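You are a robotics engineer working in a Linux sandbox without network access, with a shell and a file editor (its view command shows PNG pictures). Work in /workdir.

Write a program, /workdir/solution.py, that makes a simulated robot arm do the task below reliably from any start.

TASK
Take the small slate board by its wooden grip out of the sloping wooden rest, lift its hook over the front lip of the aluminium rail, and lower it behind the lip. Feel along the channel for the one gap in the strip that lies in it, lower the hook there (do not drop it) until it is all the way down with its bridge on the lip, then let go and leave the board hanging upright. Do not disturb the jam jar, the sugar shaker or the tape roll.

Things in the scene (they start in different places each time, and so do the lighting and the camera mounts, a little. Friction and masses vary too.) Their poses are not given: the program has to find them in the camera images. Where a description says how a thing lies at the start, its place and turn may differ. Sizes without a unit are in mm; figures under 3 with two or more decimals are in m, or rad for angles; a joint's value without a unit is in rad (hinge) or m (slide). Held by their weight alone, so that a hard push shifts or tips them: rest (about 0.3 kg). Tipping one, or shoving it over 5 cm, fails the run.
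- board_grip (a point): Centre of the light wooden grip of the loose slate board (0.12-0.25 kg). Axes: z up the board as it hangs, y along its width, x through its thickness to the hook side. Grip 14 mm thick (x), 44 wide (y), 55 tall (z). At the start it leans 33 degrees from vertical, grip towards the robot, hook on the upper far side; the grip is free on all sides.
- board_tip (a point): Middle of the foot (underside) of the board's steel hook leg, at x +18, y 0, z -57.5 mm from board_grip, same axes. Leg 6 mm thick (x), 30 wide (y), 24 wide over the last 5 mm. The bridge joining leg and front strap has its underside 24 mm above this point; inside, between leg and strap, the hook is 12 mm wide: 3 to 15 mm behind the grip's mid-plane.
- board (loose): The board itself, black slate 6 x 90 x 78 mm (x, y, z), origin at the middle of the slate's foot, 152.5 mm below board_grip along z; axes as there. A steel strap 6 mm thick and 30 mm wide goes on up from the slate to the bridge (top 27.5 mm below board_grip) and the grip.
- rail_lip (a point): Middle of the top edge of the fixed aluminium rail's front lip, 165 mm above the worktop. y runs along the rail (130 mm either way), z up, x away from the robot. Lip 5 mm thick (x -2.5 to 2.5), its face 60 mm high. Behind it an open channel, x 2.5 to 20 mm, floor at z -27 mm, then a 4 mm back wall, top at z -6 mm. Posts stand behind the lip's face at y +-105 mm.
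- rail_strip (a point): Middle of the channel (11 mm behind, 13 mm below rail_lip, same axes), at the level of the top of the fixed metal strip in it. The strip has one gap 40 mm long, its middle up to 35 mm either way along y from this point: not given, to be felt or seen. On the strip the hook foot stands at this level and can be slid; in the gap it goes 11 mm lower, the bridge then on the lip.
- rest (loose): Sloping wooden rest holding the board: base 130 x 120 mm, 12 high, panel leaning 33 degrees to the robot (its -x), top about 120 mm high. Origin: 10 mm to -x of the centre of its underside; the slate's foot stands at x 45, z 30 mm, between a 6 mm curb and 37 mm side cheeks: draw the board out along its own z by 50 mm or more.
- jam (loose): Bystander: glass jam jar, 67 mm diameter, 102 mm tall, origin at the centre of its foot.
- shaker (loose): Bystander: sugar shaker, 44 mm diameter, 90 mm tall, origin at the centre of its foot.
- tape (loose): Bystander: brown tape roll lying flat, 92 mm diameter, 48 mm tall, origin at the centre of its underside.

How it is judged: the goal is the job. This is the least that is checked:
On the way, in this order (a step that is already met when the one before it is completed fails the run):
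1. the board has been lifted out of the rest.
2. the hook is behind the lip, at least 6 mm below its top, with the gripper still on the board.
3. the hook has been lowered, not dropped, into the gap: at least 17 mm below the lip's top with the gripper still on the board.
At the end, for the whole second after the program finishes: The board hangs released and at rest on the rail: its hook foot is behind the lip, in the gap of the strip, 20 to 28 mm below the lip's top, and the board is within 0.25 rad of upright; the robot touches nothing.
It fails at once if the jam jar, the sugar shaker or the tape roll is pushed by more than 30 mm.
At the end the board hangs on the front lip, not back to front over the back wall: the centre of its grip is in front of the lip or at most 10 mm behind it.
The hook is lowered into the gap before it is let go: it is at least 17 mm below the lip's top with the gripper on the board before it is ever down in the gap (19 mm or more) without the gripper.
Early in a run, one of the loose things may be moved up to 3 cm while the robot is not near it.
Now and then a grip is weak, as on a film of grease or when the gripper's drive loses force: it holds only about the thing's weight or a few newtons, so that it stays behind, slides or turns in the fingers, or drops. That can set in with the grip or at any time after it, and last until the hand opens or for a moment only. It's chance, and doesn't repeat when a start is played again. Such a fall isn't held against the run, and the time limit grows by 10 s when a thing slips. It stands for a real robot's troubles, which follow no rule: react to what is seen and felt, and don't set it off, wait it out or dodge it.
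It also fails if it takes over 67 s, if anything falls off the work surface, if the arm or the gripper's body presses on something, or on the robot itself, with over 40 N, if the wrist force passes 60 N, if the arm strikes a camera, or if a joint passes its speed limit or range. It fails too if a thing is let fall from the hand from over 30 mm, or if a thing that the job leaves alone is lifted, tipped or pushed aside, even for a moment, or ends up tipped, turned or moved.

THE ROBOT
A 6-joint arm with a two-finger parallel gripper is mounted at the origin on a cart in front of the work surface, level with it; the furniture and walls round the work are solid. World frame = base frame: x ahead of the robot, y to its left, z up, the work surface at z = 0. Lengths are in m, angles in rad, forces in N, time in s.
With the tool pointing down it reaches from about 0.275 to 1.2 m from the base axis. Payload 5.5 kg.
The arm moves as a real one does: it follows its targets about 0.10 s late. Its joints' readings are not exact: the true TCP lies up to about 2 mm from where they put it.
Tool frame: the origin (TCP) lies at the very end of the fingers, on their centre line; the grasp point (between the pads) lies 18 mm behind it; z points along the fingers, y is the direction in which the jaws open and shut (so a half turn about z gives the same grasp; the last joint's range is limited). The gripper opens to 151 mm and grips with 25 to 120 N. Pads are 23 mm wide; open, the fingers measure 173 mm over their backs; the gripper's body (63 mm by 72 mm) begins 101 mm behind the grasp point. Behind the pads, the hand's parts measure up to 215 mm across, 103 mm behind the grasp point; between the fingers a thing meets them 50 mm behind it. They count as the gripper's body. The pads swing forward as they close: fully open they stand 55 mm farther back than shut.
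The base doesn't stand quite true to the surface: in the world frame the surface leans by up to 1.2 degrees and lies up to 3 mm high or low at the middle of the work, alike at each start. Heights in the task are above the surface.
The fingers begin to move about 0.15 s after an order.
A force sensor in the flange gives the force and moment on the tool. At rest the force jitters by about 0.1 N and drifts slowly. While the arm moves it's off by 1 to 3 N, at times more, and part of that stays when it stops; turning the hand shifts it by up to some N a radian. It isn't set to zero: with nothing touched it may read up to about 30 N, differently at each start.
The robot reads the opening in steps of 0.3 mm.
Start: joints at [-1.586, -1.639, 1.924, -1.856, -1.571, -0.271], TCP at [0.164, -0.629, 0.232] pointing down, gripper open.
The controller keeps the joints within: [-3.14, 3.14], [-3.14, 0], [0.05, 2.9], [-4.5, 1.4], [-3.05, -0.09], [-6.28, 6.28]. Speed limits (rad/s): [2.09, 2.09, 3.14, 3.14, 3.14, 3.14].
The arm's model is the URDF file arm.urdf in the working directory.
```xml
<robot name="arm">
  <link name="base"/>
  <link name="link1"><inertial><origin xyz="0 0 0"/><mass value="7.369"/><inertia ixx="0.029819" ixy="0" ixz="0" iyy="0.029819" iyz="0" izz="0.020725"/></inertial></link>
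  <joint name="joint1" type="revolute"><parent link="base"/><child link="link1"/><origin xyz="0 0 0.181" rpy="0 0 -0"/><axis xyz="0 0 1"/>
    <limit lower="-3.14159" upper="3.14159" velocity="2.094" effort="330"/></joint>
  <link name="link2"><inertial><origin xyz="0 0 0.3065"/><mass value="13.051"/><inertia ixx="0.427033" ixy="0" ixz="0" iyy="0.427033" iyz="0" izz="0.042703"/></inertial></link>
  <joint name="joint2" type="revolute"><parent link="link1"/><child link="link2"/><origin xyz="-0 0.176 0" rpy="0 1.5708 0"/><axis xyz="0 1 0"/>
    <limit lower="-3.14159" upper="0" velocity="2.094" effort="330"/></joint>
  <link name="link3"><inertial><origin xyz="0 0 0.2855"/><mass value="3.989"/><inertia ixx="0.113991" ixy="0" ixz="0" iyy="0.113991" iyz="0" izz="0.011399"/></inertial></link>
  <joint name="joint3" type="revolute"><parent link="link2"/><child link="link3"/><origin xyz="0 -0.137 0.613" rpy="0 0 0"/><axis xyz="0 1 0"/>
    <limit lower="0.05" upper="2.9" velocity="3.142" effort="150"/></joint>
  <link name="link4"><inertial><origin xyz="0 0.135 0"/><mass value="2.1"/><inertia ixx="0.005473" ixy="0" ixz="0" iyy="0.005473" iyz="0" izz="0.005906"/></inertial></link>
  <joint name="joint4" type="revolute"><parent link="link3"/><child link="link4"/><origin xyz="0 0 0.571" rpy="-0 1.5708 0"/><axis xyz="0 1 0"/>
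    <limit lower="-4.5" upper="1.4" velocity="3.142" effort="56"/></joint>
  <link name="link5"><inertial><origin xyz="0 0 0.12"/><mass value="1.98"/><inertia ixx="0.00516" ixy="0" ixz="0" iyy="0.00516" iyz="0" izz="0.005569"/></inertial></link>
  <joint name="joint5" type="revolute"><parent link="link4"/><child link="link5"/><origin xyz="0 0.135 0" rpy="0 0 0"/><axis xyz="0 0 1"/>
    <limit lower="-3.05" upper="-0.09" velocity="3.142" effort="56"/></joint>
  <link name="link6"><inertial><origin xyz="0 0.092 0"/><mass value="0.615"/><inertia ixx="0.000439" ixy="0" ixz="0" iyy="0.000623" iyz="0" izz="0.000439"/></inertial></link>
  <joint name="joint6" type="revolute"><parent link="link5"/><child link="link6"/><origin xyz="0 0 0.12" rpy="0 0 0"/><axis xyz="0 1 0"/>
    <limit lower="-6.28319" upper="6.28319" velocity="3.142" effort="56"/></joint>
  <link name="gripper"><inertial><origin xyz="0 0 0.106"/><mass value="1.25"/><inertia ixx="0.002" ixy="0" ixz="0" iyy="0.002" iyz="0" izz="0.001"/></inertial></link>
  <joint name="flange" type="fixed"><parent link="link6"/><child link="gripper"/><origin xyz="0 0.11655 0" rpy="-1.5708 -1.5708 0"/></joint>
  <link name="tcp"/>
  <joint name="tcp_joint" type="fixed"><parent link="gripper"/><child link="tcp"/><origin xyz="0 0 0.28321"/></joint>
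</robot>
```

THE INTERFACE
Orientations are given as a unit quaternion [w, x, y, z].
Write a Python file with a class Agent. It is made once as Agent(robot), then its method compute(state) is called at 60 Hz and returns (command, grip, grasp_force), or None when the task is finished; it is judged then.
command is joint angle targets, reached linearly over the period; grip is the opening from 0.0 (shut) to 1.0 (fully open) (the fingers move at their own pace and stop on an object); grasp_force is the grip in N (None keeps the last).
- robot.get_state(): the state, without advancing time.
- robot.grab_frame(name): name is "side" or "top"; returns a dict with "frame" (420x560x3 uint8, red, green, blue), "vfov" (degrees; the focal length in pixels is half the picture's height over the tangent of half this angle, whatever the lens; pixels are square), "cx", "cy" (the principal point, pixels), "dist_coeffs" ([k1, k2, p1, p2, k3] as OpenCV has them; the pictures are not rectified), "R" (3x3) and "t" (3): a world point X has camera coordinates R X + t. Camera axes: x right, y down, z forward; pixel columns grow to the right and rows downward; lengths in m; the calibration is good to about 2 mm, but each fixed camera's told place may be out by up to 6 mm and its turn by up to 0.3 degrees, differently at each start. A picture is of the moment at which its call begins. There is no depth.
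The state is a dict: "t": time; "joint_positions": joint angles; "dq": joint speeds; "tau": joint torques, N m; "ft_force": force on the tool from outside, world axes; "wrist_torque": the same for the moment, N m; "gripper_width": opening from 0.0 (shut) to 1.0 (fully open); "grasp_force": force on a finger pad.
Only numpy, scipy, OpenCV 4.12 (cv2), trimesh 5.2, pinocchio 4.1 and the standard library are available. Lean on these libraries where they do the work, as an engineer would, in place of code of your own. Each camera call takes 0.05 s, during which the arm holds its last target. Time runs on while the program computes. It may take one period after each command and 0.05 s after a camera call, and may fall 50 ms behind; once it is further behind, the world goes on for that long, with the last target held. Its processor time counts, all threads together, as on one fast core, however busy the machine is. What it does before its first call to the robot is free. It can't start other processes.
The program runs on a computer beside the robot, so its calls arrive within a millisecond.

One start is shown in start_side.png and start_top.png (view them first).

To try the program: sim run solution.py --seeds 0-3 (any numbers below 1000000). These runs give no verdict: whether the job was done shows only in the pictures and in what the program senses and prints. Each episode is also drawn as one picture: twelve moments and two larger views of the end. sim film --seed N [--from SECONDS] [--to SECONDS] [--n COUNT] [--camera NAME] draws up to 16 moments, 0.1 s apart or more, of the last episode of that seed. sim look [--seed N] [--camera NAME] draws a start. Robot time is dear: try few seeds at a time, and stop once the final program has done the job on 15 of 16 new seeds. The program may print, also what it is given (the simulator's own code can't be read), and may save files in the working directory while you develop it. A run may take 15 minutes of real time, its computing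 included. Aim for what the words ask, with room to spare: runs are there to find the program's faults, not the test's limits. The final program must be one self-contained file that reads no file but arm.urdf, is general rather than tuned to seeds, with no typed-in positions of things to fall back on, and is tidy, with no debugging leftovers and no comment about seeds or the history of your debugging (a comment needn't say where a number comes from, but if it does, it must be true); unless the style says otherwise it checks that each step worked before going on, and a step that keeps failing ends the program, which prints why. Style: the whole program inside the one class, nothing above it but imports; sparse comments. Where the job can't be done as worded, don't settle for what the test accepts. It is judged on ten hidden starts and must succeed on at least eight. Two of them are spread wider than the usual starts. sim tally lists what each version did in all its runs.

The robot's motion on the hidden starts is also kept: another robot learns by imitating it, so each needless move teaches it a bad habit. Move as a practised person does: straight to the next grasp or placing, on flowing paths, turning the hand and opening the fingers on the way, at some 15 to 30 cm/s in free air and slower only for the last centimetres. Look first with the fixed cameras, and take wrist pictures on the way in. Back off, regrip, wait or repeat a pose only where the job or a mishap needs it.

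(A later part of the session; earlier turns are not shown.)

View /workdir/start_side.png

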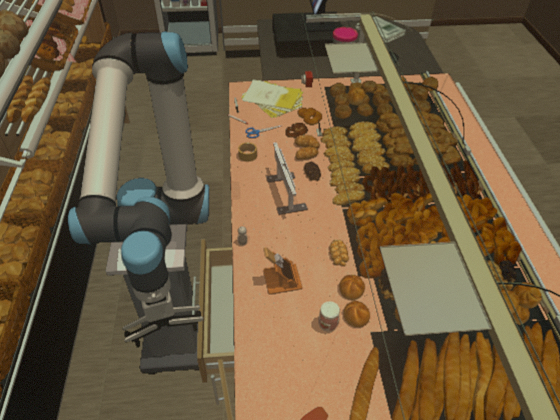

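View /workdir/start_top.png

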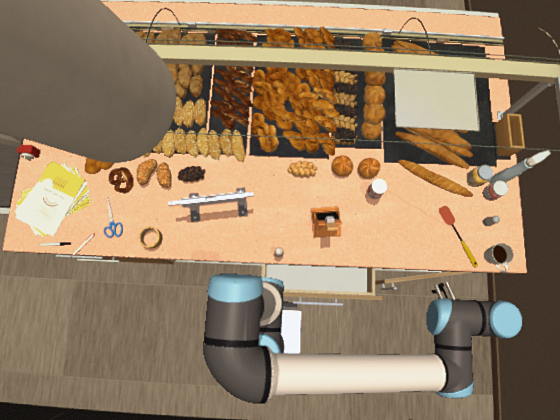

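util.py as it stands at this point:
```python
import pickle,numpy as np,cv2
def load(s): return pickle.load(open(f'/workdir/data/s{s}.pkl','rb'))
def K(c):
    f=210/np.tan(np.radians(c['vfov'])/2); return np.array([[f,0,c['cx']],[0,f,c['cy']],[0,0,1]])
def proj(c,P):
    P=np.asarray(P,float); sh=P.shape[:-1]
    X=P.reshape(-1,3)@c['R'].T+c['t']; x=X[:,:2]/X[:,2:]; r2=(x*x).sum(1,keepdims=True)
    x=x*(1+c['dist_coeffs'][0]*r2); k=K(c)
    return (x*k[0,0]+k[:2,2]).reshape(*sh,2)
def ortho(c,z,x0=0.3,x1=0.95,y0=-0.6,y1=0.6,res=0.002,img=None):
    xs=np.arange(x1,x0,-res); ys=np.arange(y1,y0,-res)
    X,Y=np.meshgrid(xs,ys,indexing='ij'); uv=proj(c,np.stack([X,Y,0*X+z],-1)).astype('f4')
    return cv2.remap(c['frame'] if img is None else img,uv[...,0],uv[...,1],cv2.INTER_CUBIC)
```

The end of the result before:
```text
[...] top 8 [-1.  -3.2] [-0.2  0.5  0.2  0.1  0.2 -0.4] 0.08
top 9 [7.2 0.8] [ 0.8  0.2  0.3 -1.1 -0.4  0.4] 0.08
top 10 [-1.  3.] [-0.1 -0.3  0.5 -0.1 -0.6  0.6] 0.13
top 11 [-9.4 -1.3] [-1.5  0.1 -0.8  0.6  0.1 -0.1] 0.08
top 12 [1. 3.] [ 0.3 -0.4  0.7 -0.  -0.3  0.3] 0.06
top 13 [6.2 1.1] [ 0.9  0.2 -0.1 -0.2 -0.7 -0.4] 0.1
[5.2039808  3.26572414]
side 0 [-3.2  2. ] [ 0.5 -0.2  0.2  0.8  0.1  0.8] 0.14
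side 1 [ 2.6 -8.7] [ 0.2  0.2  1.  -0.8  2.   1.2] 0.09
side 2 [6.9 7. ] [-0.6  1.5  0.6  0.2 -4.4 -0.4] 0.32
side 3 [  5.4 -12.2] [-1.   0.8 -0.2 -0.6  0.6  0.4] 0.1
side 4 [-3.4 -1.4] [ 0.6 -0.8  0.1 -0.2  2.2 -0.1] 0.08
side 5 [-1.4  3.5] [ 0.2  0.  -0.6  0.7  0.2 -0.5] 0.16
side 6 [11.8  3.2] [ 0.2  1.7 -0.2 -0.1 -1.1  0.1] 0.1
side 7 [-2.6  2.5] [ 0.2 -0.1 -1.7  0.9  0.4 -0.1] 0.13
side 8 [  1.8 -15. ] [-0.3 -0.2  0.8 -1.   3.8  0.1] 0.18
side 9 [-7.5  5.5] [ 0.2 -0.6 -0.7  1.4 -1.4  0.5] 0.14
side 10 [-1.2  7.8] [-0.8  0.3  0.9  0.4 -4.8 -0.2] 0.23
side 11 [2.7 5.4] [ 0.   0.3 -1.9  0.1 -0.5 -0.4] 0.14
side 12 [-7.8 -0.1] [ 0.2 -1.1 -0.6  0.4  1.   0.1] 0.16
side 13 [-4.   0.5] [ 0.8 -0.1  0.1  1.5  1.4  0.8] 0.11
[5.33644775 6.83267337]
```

```bash
cd /workdir; cat > vis.py <<'E'
from util import *
from scipy.spatial.transform import Rotation as Rot
import itertools
CE=pickle.load(open('/workdir/camerr.pkl','rb'))
def cams(s,fix=True):
    d=load(s);o=[]
    for n in('top','side'):
        c=dict(d['frames'][0][n]); c['frame']=(c['frame'].astype('f4')+d['frames'][1][n]['frame'])/2
        if fix: c['R'],c['t']=CE[s,n]
        o.append(c)
    return o
def T(p=(0,0,0),r=(0,0,0)):
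    M=np.eye(4);M[:3,:3]=Rot.from_rotvec(r).as_matrix();M[:3,3]=p;return M
CUBE=np.array(list(itertools.product((0,1),repeat=3)))
def corners(b):
    M,e=b; e=np.array(e).reshape(3,2)/1000
    return e[[0,1,2],CUBE]@M[:3,:3].T+M[:3,3]
class View:
    def __init__(s,c,boxes,ss=3,m=4):
        s.c=c;s.ss=ss
        uv=proj(c,np.vstack([corners(b) for b in boxes]))
        s.lo=np.floor(uv.min(0)-m).astype(int);s.hi=np.ceil(uv.max(0)+m).astype(int)
        s.im=c['frame'][s.lo[1]:s.hi[1],s.lo[0]:s.hi[0]].astype('f4')
        u,v=[(np.arange((s.hi[i]-s.lo[i])*ss)+.5)/ss-.5+s.lo[i] for i in(0,1)]
        g=np.stack(np.meshgrid(u,v),-1)
        x=cv2.undistortPoints(g.reshape(-1,1,2),K(c),c['dist_coeffs']).reshape(g.shape)
        s.rays=np.moveaxis(np.dstack([x,np.ones(g.shape[:2])])@c['R'],2,0).astype('f4').copy()
        s.eye=-c['R'].T@c['t']
    def labels(s,boxes):
        dep=np.full(s.rays.shape[1:],9,'f4');lab=np.zeros(dep.shape,int)
        for i,b in enumerate(boxes):
            uv=(proj(s.c,corners(b))-s.lo+.5)*s.ss
            a=np.maximum(uv.min(0)-1,0).astype(int);z=np.maximum(uv.max(0)+2,0).astype(int)
            w=np.s_[a[1]:z[1],a[0]:z[0]]
            R=b[0][:3,:3];e=(np.array(b[1]).reshape(3,2)/1000-(R.T@(s.eye-b[0][:3,3]))[:,None]).astype('f4')
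            inv=1/np.tensordot(R.T.astype('f4'),s.rays[(slice(None),)+w],1)
            t0=e[:,0,None,None]*inv;t1=e[:,1,None,None]*inv
            tn=np.minimum(t0,t1);n=tn.max(0)
            hit=(n<np.maximum(t0,t1).min(0))&(n<dep[w])
            dep[w][hit]=n[hit];lab[w][hit]=1+3*i+tn[:,hit].argmax(0)
        return lab
    def down(s,a):
        return cv2.GaussianBlur(cv2.resize(a,s.im.shape[1::-1],interpolation=cv2.INTER_AREA),(0,0),.5)
    def colours(s,lab,n):
        cov=s.down((lab[...,None]==np.arange(n)).astype('f4')).reshape(-1,n); I=s.im.reshape(-1,3)
        w=np.ones(len(I),'f4')
        for k in range(4):
            A=cov*w[:,None]
            col=np.linalg.solve(A.T@cov+.02*np.eye(n),A.T@I+.02*I.mean(0)).clip(0,255)
            w=1/(1+((I-cov@col)**2).sum(1)/25**2)
        return col.astype('f4')
def fit(views,model,x,step,prior,free,its=8):
    x=np.array(x,float);x0=x.copy()
    for it in range(its):
        H,g,cost=normal(views,model,x,step,free)
        W=1/np.array(prior,float)[free]**2
        x[free]+=np.linalg.solve(H+np.diag(W),g-W*(x-x0)[free])
    return x,cost
def normal(views,model,x,step,free):
    H=0;g=0;cost=0
    for v in views:
        b=model(x);lab=v.labels(b);col=v.colours(lab,1+3*len(b));P=v.down(col[lab]);v.P=P
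        r=(v.im-P).reshape(-1,3)
        J=[]
        for k in free:
            d=np.zeros(len(x));d[k]=step[k]
            J.append((v.down(col[v.labels(model(x+d))])-v.down(col[v.labels(model(x-d))])).reshape(-1,3)/(2*step[k]))
        J=np.stack(J,-1)
        u=P.reshape(-1,3)+10;u=u/np.linalg.norm(u,axis=1,keepdims=True)
        rl=(r*u).sum(1);Jl=np.einsum('nck,nc->nk',J,u);rc=r-rl[:,None]*u;Jc=J-u[:,:,None]*Jl[:,None]
        wl=1/(30**2+rl**2);wc=1/(10**2+(rc**2).sum(1))
        H=H+(Jl*wl[:,None]).T@Jl+(Jc*wc[:,None,None]).reshape(-1,len(free)).T@Jc.reshape(-1,len(free))
        g=g+Jl.T@(wl*rl)+np.einsum('nck,nc->k',Jc,rc*wc[:,None])
        cost+=np.mean(np.log1p(rl**2/900)+np.log1p((rc**2).sum(1)/100))
    return H,g,cost
def board(B):
    return [(B,e) for e in[(-3,3,-45,45,0,78),(-3,3,-15,15,78,119),(-3,21,-15,15,119,125),(15,21,-15,15,100,119),(15,21,-12,12,95,100),(-7,7,-22,22,125,180)]]
RD=dict(pt=10,pw=50,ph=108,lx=12,lz=10,cx=6,ch=54,ci=48,chx=12,sx0=-20,sx1=10,sw=30,sh=50)
def rest(x,D=RD):
    M=T(x[:3]/1000,(0,0,np.radians(x[3])));P=M@T((.045,0,.03),(0,-np.radians(33),0));d=type('d',(),D)
    return board(P@T((0,x[4]/1000,0)))+[(M,(-55,75,-60,60,0,12)),(P,(-3-d.pt,-3,-d.pw,d.pw,-d.lz,d.ph)),(P,(-3,d.lx,-d.pw,d.pw,-d.lz,0)),(P,(d.cx,d.lx,-d.pw,d.pw,0,6)),
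      (P,(-3,d.chx,d.ci,d.ch,0,37)),(P,(-3,d.chx,-d.ch,-d.ci,0,37)),(M,(d.sx0,d.sx1,-d.sw,d.sw,12,d.sh))]
LD=dict(sl=166,sx0=3,sx1=19.5,fz=-31,px0=3,px1=22,pw=10,f0=-50,f1=75,fw=20,fh=6,b0=-32,b1=58,br=4,fl=130)
def rail(x,D=LD):
    M=T(x[:3]/1000,(0,0,np.radians(x[3])))@T((0,0,.165));g=x[4];d=type('d',(),D)
    b=[(-2.5,2.5,-130,130,-60,0),(2.5,24,-d.fl,d.fl,d.fz,-27),(20,24,-d.fl,d.fl,-27,-6),(d.sx0,d.sx1,g+20,g+d.sl,-27,-13),(d.sx0,d.sx1,g-d.sl,g-20,-27,-13)]
    for y in(-105,105):
        b+=[(d.px0,d.px1,y-d.pw,y+d.pw,-165,-31),(d.f0,d.f1,y-d.fw,y+d.fw,-165,-165+d.fh)]+[(q-d.br,q+d.br,y-d.br,y+d.br,-165,-163+d.fh) for q in(d.b0,d.b1)]
    return [(M,e) for e in b]
def coarse(cs,marks,yaws,res=.005):
    # marks: (feature, x,y,z mm)
    x0,x1,y0,y1=.25,.95,-.8,.8
    F=[]
    for c in cs:
        im=c['frame'].astype('f4')+8
        tab=np.median(ortho(c,0,.4,.7,-.5,.5,.01,im).reshape(-1,3),0)
        q=im/tab; lum=q.mean(2); blue=np.log(q[...,2]/q[...,0])
        f=dict(table=1-np.abs(blue)*5-np.abs(lum-1),dark=(.55-lum)*5,grey=blue*5,wood=-blue*3,shiny=np.minimum(blue*5,(lum-.7)*5),iron=np.minimum(blue*5,(.7-lum)*5))
        F.append({k:cv2.GaussianBlur(v.clip(0,1),(0,0),1) for k,v in f.items()})
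    maps={}
    for k,x,y,z in marks:
        if (k,z) not in maps: maps[k,z]=sum(ortho(c,z/1000,x0,x1,y0,y1,res,f[k]) for c,f in zip(cs,F))/len(cs)
    best=(-1,);m=32
    for yaw in yaws:
        co,si=np.cos(np.radians(yaw)),np.sin(np.radians(yaw));acc={}
        for k,x,y,z in marks:
            i=m-round((co*x-si*y)/1000/res);j=m-round((si*x+co*y)/1000/res);a=maps[k,z]
            acc.setdefault(k,[]).append(a[i:i+a.shape[0]-2*m,j:j+a.shape[1]-2*m])
        sc=np.prod([np.mean(v,0) for v in acc.values()],0).clip(0)**(1/len(acc))
        _,v,_,l=cv2.minMaxLoc(sc)
        if v>best[0]: best=(v,(x1-(l[1]+m)*res)*1000,(y1-(l[0]+m)*res)*1000,yaw)
    return best
RM=[('dark',25,y,65) for y in(-30,0,30)]+[('grey',-5,0,135)]+[('wood',x,y,12) for x in(-45,65) for y in(-48,0,48)]+[('table',x,y,0) for x,y in[(-75,-45),(-75,45),(95,-45),(95,45),(-35,-80),(50,-80),(-35,80),(50,80)]]
LM=[('shiny',11,y,155) for y in range(-120,121,30)]+[('iron',x,y,6) for x in(-40,-20,45,65) for y in(-115,-95,95,115)]
def show(vs,f,k=5):
    W=max(v.im.shape[1] for v in vs);H=max(v.im.shape[0] for v in vs)
    pad=lambda a:np.pad(a,((0,H-a.shape[0]),(0,W-a.shape[1]),(0,0)))
    o=np.vstack([np.hstack([pad(g(v)) for v in vs]) for g in(lambda v:v.im,lambda v:v.P,lambda v:128+2*(v.im-v.P))])
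    cv2.imwrite(f,cv2.resize(o.clip(0,255).astype('u1'),None,fx=k,fy=k,interpolation=cv2.INTER_CUBIC)[...,::-1])
E
cat > fitdims.py <<'E'
from vis import *
import sys,time
which=sys.argv[1]
model,D,marks=(rest,RD,RM) if which=='rest' else (rail,LD,LM)
X=[];V=[]
for s in range(14):
    cs=cams(s);t=time.time();b=coarse(cs,marks,range(-60,61,4));t=time.time()-t
    x=np.array([b[1],b[2],0,b[3],0.]);vs=[View(c,model(x),m=7) for c in cs]
    if which=='rail':
        c=[]
        for g in range(-35,36,7): x[4]=g;c.append(normal(vs,model,x,[1.5]*5,[0])[2])
        x[4]=-35+7*np.argmin(c)
    x,c=fit(vs,model,x,[1.5,1.5,1.5,1,2],[20,20,10,10,20],[0,1,2,3,4]);print(s,np.round(b,2),x.round(1),round(c,3),round(t,2));X.append(x);V.append([View(c,model(x)) for c in cs])
names=list(D);n=len(names);d=np.array([D[k] for k in names],float)
for it in range(8):
    m=lambda z:model(z[:5],dict(zip(names,z[5:])))
    S=np.eye(n)*.5;G=0;keep=[];C=0
    for x,vs in zip(X,V):
        H,g,c=normal(vs,m,np.r_[x,d],[1.2,1.2,1.2,.8,1.5]+[1.2]*n,list(range(5+n)));C+=c
        A=np.linalg.inv(H[:5,:5]+np.eye(5)*.01);S=S+H[5:,5:]-H[5:,:5]@A@H[:5,5:];G=G+g[5:]-H[5:,:5]@A@g[:5];keep.append((A,H,g))
    dd=1.4*np.linalg.solve(S,G);d+=dd
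    for x,(A,H,g) in zip(X,keep): x+=A@(g[:5]-H[:5,5:]@dd)
    print(round(C,3),{k:round(float(v),1) for k,v in zip(names,d)},flush=True)
print(np.round(X,1));pickle.dump(X,open(which+'.pkl','wb'))
show([v for i in((0,5,8) if which=='rest' else (0,6)) for v in V[i]],f'/tmp/{which}.png',6 if which=='rest' else 4)
E
export OMP_NUM_THREADS=1 OPENBLAS_NUM_THREADS=1; (python fitdims.py rest > /tmp/r1.txt 2>&1 &  python fitdims.py rail > /tmp/r2.txt 2>&1; wait); cat /tmp/r1.txt /tmp/r2.txt
```

View /tmp/rest.png

View /tmp/rail.png

```text
0 [   0.92  580.   -195.     12.  ] [ 578.6 -192.8   -1.4   10.8   -0.7] 0.69 0.13
1 [   0.94  535.   -285.     12.  ] [ 5.331e+02 -2.849e+02 -2.900e+00  1.230e+01 -3.000e-01] 0.813 0.21
2 [   0.92  550.   -260.      4.  ] [ 547.9 -259.5   -0.9    4.7   -0. ] 1.135 0.16
3 [   0.95  460.   -210.     16.  ] [ 4.599e+02 -2.083e+02 -3.500e+00  1.390e+01 -3.000e-01] 0.583 0.11
4 [   0.91  610.   -205.    -12.  ] [ 6.105e+02 -2.051e+02 -2.000e-01 -1.240e+01 -1.100e+00] 0.824 0.2
5 [   0.92  605.   -215.    -24.  ] [ 601.1 -217.7    1.1  -22.    -2.2] 0.767 0.17
6 [   0.91  560.   -265.     20.  ] [ 560.9 -265.4   -1.9   17.7   -0.7] 0.719 0.16
7 [   0.94  465.   -115.    -20.  ] [ 462.7 -111.9   -1.8  -20.8   -0.9] 1.03 0.12
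8 [   0.94  540.   -195.     20.  ] [ 5.372e+02 -1.914e+02 -2.100e+00  1.980e+01 -2.000e-01] 0.653 0.17
9 [   0.91  630.   -245.      8.  ] [ 6.279e+02 -2.454e+02 -3.000e-01  4.900e+00 -7.000e-01] 1.502 0.15
10 [   0.85  560.   -370.    -32.  ] [ 559.2 -369.8   -1.3  -36.8   -2.1] 1.009 0.16
11 [   0.89  450.   -205.    -24.  ] [ 447.6 -205.7   -1.7  -29.5   -0.7] 1.08 0.18
12 [   0.92  475.   -275.     -4.  ] [ 472.4 -273.8   -1.4   -9.6   -1.1] 0.744 0.15
13 [   0.92  630.   -225.     16.  ] [ 6.257e+02 -2.242e+02 -7.000e-01  1.250e+01 -2.000e-01] 1.088 0.09
13.03 {'pt': 10.8, 'pw': 49.4, 'ph': 108.1, 'lx': 11.9, 'lz': 11.9, 'cx': 5.8, 'ch': 54.6, 'ci': 48.1, 'chx': 11.6, 'sx0': -20.4, 'sx1': 11.3, 'sw': 31.0, 'sh': 49.5}
12.894 {'pt': 11.2, 'pw': 49.1, 'ph': 108.3, 'lx': 11.8, 'lz': 13.4, 'cx': 5.5, 'ch': 55.1, 'ci': 48.1, 'chx': 11.3, 'sx0': -20.9, 'sx1': 12.6, 'sw': 31.8, 'sh': 48.7}
12.805 {'pt': 11.4, 'pw': 48.9, 'ph': 108.5, 'lx': 11.7, 'lz': 14.4, 'cx': 5.1, 'ch': 55.4, 'ci': 48.3, 'chx': 11.1, 'sx0': -21.3, 'sx1': 14.1, 'sw': 32.3, 'sh': 48.1}
12.737 {'pt': 11.5, 'pw': 48.9, 'ph': 108.7, 'lx': 11.7, 'lz': 15.1, 'cx': 4.7, 'ch': 55.7, 'ci': 48.4, 'chx': 10.9, 'sx0': -21.8, 'sx1': 15.8, 'sw': 32.9, 'sh': 47.2}
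12.683 {'pt': 11.6, 'pw': 48.8, 'ph': 108.9, 'lx': 11.6, 'lz': 15.6, 'cx': 4.4, 'ch': 55.9, 'ci': 48.4, 'chx': 10.7, 'sx0': -22.1, 'sx1': 18.0, 'sw': 33.5, 'sh': 46.5}
12.639 {'pt': 11.6, 'pw': 48.8, 'ph': 109.1, 'lx': 11.5, 'lz': 16.0, 'cx': 4.2, 'ch': 56.0, 'ci': 48.5, 'chx': 10.6, 'sx0': -22.4, 'sx1': 20.1, 'sw': 34.0, 'sh': 45.8}
12.599 {'pt': 11.5, 'pw': 48.7, 'ph': 109.3, 'lx': 11.3, 'lz': 16.2, 'cx': 4.1, 'ch': 56.1, 'ci': 48.5, 'chx': 10.4, 'sx0': -22.7, 'sx1': 22.4, 'sw': 34.6, 'sh': 44.9}
12.571 {'pt': 11.5, 'pw': 48.7, 'ph': 109.6, 'lx': 11.2, 'lz': 16.5, 'cx': 4.0, 'ch': 56.2, 'ci': 48.5, 'chx': 10.3, 'sx0': -23.1, 'sx1': 25.2, 'sw': 35.3, 'sh': 43.8}
[[ 5.785e+02 -1.926e+02 -1.200e+00  1.090e+01 -8.000e-01]
 [ 5.332e+02 -2.847e+02 -3.200e+00  1.230e+01 -5.000e-01]
 [ 5.478e+02 -2.593e+02 -1.000e+00  4.700e+00 -2.000e-01]
 [ 4.601e+02 -2.080e+02 -3.600e+00  1.400e+01 -4.000e-01]
 [ 6.107e+02 -2.052e+02 -1.000e-01 -1.230e+01 -1.200e+00]
 [ 6.010e+02 -2.177e+02  1.000e-01 -2.210e+01 -2.000e+00]
 [ 5.613e+02 -2.654e+02 -2.400e+00  1.770e+01 -7.000e-01]
 [ 4.628e+02 -1.118e+02 -1.800e+00 -2.080e+01 -1.100e+00]
 [ 5.368e+02 -1.903e+02 -1.500e+00  1.990e+01 -9.000e-01]
 [ 6.278e+02 -2.454e+02 -6.000e-01  4.600e+00 -8.000e-01]
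 [ 5.592e+02 -3.698e+02 -1.400e+00 -3.680e+01 -2.300e+00]
 [ 4.475e+02 -2.058e+02 -2.600e+00 -2.970e+01 -4.000e-01]
 [ 4.724e+02 -2.741e+02 -2.700e+00 -1.010e+01 -9.000e-01]
 [ 6.254e+02 -2.241e+02 -8.000e-01  1.240e+01 -4.000e-01]]
0 [  0.67 525.   230.   -20.  ] [522.6 231.1   4.2 -18.3 -37.3] 1.118 0.16
1 [  0.7 535.  125.    0. ] [5.326e+02 1.241e+02 3.800e+00 5.000e-01 1.470e+01] 1.513 0.11
2 [  0.56 510.   280.    -8.  ] [509.8 279.5   6.4 -10.7   6.6] 1.768 0.08
3 [  0.78 530.   190.     0.  ] [5.263e+02 1.905e+02 3.600e+00 3.000e-01 2.000e-01] 1.202 0.09
4 [  0.73 525.   220.     0.  ] [ 5.235e+02  2.215e+02  3.300e+00 -1.000e-01  2.030e+01] 1.634 0.09
5 [  0.74 465.   295.    -8.  ] [462.9 294.1   4.2  -8.7  33.3] 1.528 0.11
6 [  0.7 520.  230.   12. ] [515.7 228.    5.6  12.1  34.2] 1.427 0.08
7 [  0.76 525.   260.    -8.  ] [522.9 259.5   3.4  -7.8  -7.5] 1.334 0.12
8 [  0.69 455.   205.    -8.  ] [453.1 203.2   3.9  -8.5 -23.1] 1.272 0.09
9 [  0.71 575.    90.   -16.  ] [572.5  91.    4.  -15.1  19.9] 1.29 0.11
10 [ 4.3e-01  4.8e+02  1.9e+02 -4.0e+00] [479.3 188.    6.   -5.5  13. ] 0.945 0.11
11 [  0.67 495.   275.     0.  ] [ 4.936e+02  2.763e+02  4.900e+00  1.000e-01 -1.610e+01] 1.445 0.09
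12 [  0.78 480.   315.     0.  ] [477.  313.7   4.1   0.5 -20.9] 1.718 0.09
13 [  0.7 485.  280.   12. ] [480.9 277.1   5.6  11.    0. ] 1.22 0.13
20.328 {'sl': 166.9, 'sx0': 3.2, 'sx1': 19.1, 'fz': -30.4, 'px0': 2.8, 'px1': 22.1, 'pw': 9.9, 'f0': -47.8, 'f1': 77.3, 'fw': 19.9, 'fh': 6.7, 'b0': -30.4, 'b1': 59.1, 'br': 4.3, 'fl': 129.7}
19.277 {'sl': 167.9, 'sx0': 3.4, 'sx1': 18.9, 'fz': -29.6, 'px0': 2.7, 'px1': 22.2, 'pw': 10.0, 'f0': -46.2, 'f1': 79.7, 'fw': 19.8, 'fh': 7.3, 'b0': -28.9, 'b1': 60.5, 'br': 4.6, 'fl': 129.6}
18.356 {'sl': 168.6, 'sx0': 3.6, 'sx1': 18.9, 'fz': -28.8, 'px0': 2.8, 'px1': 22.3, 'pw': 10.2, 'f0': -45.1, 'f1': 81.9, 'fw': 19.7, 'fh': 7.9, 'b0': -27.9, 'b1': 62.9, 'br': 4.9, 'fl': 129.5}
17.596 {'sl': 169.6, 'sx0': 3.7, 'sx1': 18.8, 'fz': -28.6, 'px0': 2.8, 'px1': 22.5, 'pw': 10.2, 'f0': -44.4, 'f1': 83.3, 'fw': 19.6, 'fh': 8.3, 'b0': -27.2, 'b1': 65.5, 'br': 5.1, 'fl': 129.4}
17.033 {'sl': 170.4, 'sx0': 3.8, 'sx1': 18.8, 'fz': -28.2, 'px0': 2.9, 'px1': 22.7, 'pw': 10.0, 'f0': -43.9, 'f1': 84.2, 'fw': 19.5, 'fh': 8.6, 'b0': -26.7, 'b1': 67.7, 'br': 5.2, 'fl': 129.5}
16.636 {'sl': 171.0, 'sx0': 3.8, 'sx1': 18.8, 'fz': -27.9, 'px0': 3.0, 'px1': 22.9, 'pw': 9.8, 'f0': -43.6, 'f1': 84.7, 'fw': 19.5, 'fh': 8.9, 'b0': -26.3, 'b1': 69.0, 'br': 5.4, 'fl': 129.6}
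16.397 {'sl': 171.3, 'sx0': 3.8, 'sx1': 18.8, 'fz': -27.2, 'px0': 3.0, 'px1': 22.9, 'pw': 9.7, 'f0': -43.3, 'f1': 85.0, 'fw': 19.4, 'fh': 9.0, 'b0': -26.1, 'b1': 69.8, 'br': 5.5, 'fl': 129.6}
16.22 {'sl': 171.5, 'sx0': 3.8, 'sx1': 18.9, 'fz': -26.6, 'px0': 3.0, 'px1': 22.9, 'pw': 9.6, 'f0': -43.2, 'f1': 85.2, 'fw': 19.4, 'fh': 9.1, 'b0': -25.9, 'b1': 70.3, 'br': 5.5, 'fl': 129.6}
[[ 5.187e+02  2.317e+02  4.400e+00 -1.730e+01 -3.410e+01]
 [ 5.281e+02  1.235e+02  2.900e+00  1.100e+00  1.900e+01]
 [ 5.083e+02  2.781e+02  1.030e+01 -1.190e+01  9.400e+00]
 [ 5.233e+02  1.902e+02  2.800e+00  4.000e-01  4.900e+00]
 [ 5.187e+02  2.213e+02  2.900e+00 -8.000e-01  2.060e+01]
 [ 4.609e+02  2.937e+02  4.900e+00 -9.100e+00  3.330e+01]
 [ 5.123e+02  2.266e+02  5.200e+00  1.190e+01  3.380e+01]
 [ 5.217e+02  2.592e+02  3.300e+00 -7.800e+00 -5.000e+00]
 [ 4.519e+02  2.031e+02  3.000e+00 -8.300e+00 -2.230e+01]
 [ 5.706e+02  9.080e+01  6.000e+00 -1.510e+01  2.220e+01]
 [ 4.785e+02  1.870e+02  8.000e+00 -5.700e+00  1.650e+01]
 [ 4.920e+02  2.759e+02  6.500e+00  2.000e-01 -1.510e+01]
 [ 4.732e+02  3.127e+02  3.800e+00  1.300e+00 -1.710e+01]
 [ 4.786e+02  2.763e+02  5.000e+00  1.070e+01 -4.300e+00]]
```

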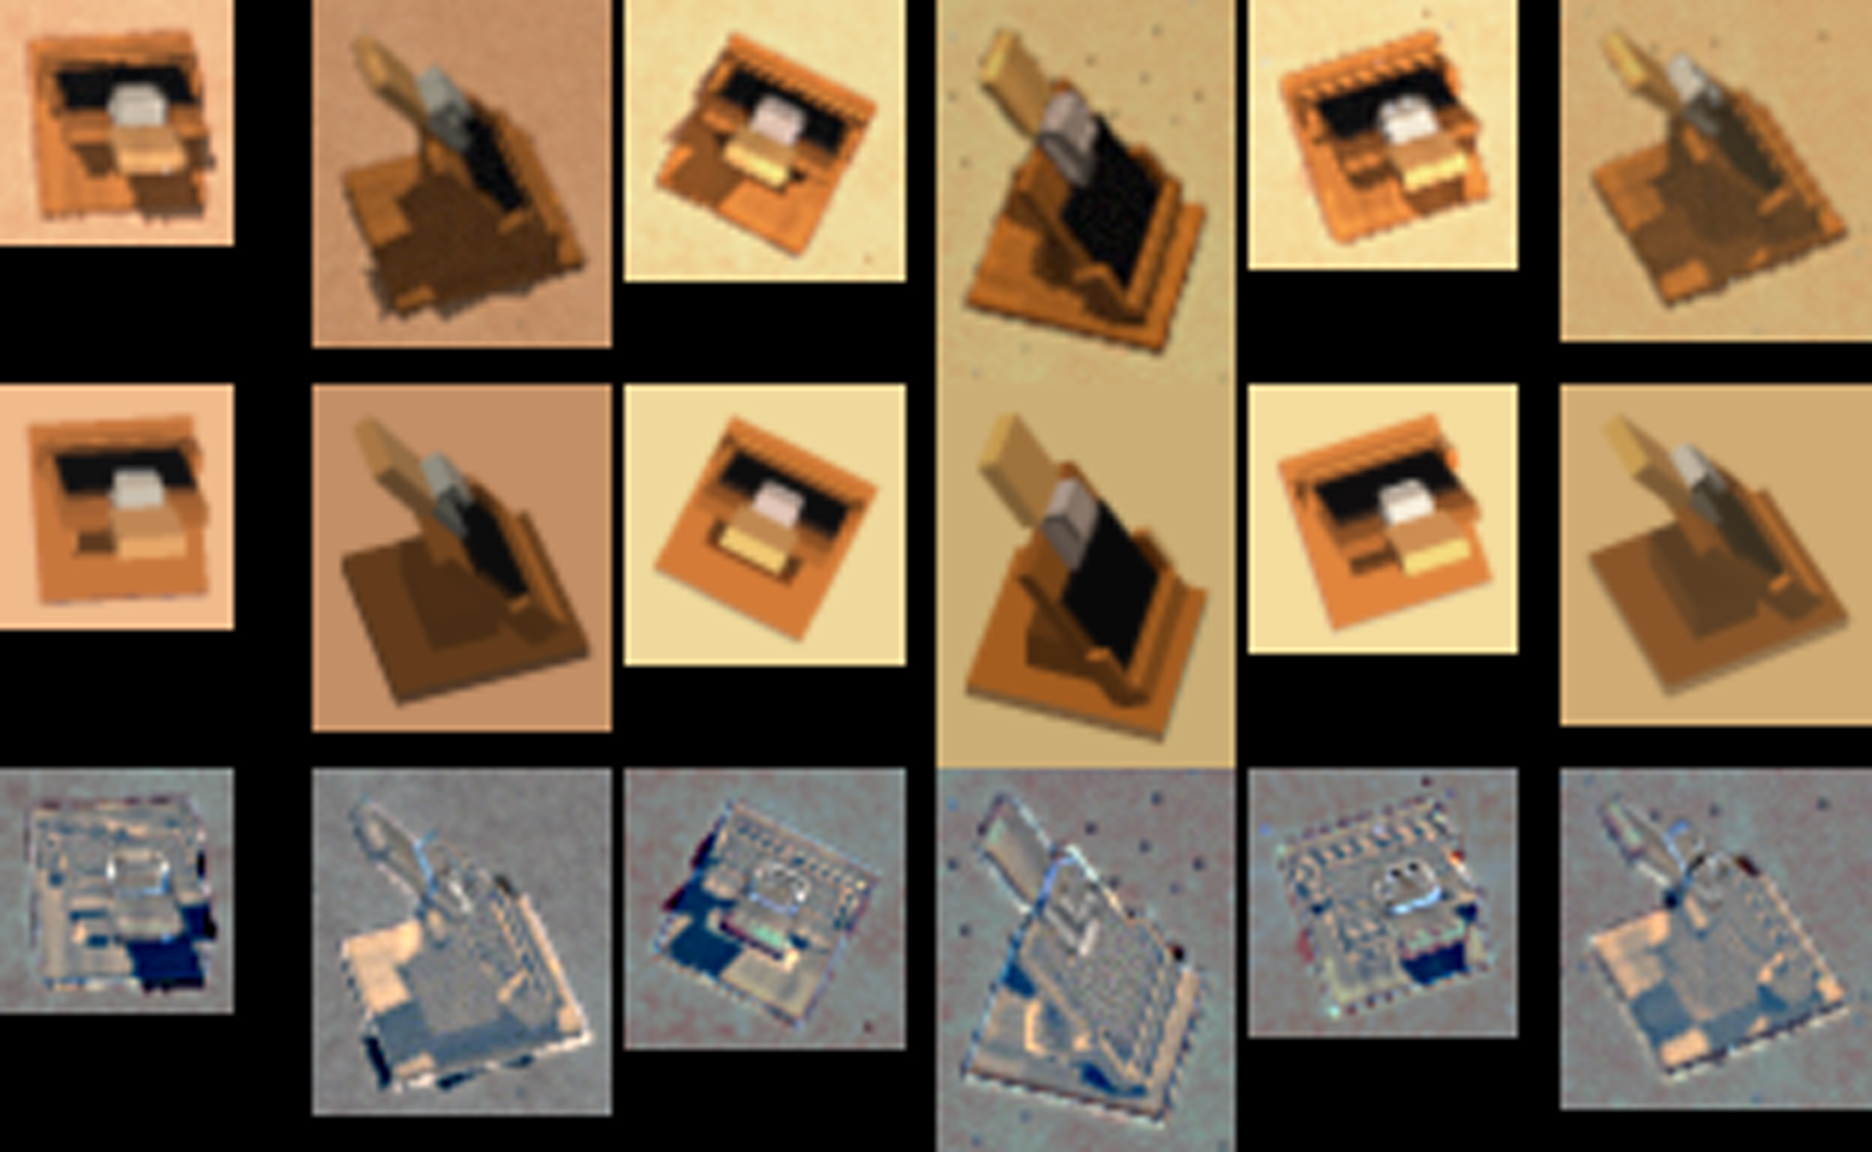

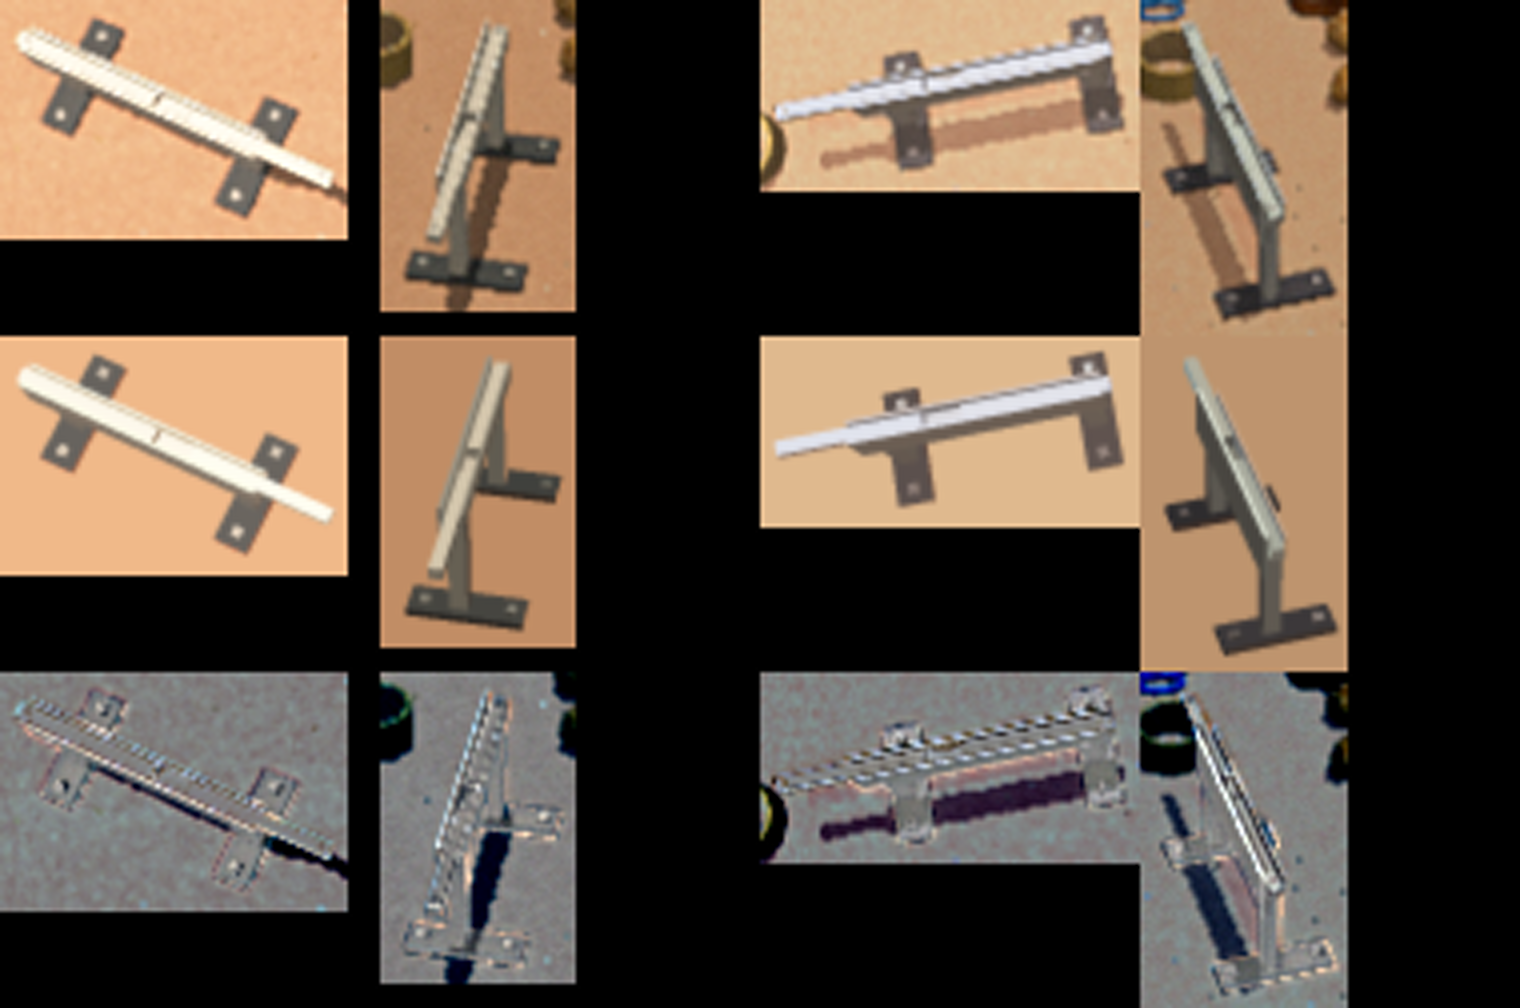

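```bash
cd /workdir; python - <<'E'
from vis import *
cs=cams(3)
a=cv2.resize(cs[0]['frame'].astype('u1'),None,fx=2,fy=2,interpolation=cv2.INTER_CUBIC);b=cv2.resize(cs[1]['frame'].astype('u1'),None,fx=2,fy=2,interpolation=cv2.INTER_CUBIC)
cv2.imwrite('/tmp/A.png',np.vstack([a,b])[...,::-1])
# thin-line response along y for candidate (x,z)
xs=np.arange(.55,1.2,.002);zs=np.arange(.1,.8,.004);ys=np.arange(-.5,.2,.01)
P=np.stack(np.meshgrid(xs,ys,zs,indexing='ij'),-1);tot=[]
for c in cs:
    g=c['frame'].mean(2);g=g-cv2.GaussianBlur(g,(0,0),2);uv=proj(c,P).astype('f4').reshape(len(xs),-1,2)
    tot.append(cv2.remap(g,uv[...,0],uv[...,1],1).reshape(P.shape[:3]).mean(1))
im=np.dstack([128+6*tot[0],128+6*tot[1],128+0*tot[0]]).clip(0,255).astype('u1').transpose(1,0,2)[::-1]
cv2.imwrite('/tmp/B.png',cv2.resize(im,None,fx=3,fy=6))
from scipy.ndimage import minimum_filter
m=np.maximum(*tot);i=np.argwhere((m==minimum_filter(m,15))&(m<-5));print([(xs[a].round(3),zs[b].round(3),m[a,b].round()) for a,b in i])
E
```

View /tmp/A.png

```text
[(np.float64(0.66), np.float64(0.692), np.float32(-6.0)), (np.float64(0.678), np.float64(0.508), np.float32(-7.0)), (np.float64(0.686), np.float64(0.604), np.float32(-5.0)), (np.float64(0.796), np.float64(0.1), np.float32(-17.0)), (np.float64(0.85), np.float64(0.1), np.float32(-8.0)), (np.float64(0.864), np.float64(0.784), np.float32(-6.0)), (np.float64(0.916), np.float64(0.692), np.float32(-6.0)), (np.float64(0.942), np.float64(0.656), np.float32(-5.0)), (np.float64(1.032), np.float64(0.404), np.float32(-21.0)), (np.float64(1.076), np.float64(0.44), np.float32(-16.0)), (np.float64(1.094), np.float64(0.412), np.float32(-16.0)), (np.float64(1.106), np.float64(0.5), np.float32(-6.0)), (np.float64(1.18), np.float64(0.144), np.float32(-9.0)), (np.float64(1.194), np.float64(0.408), np.float32(-15.0))]
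```

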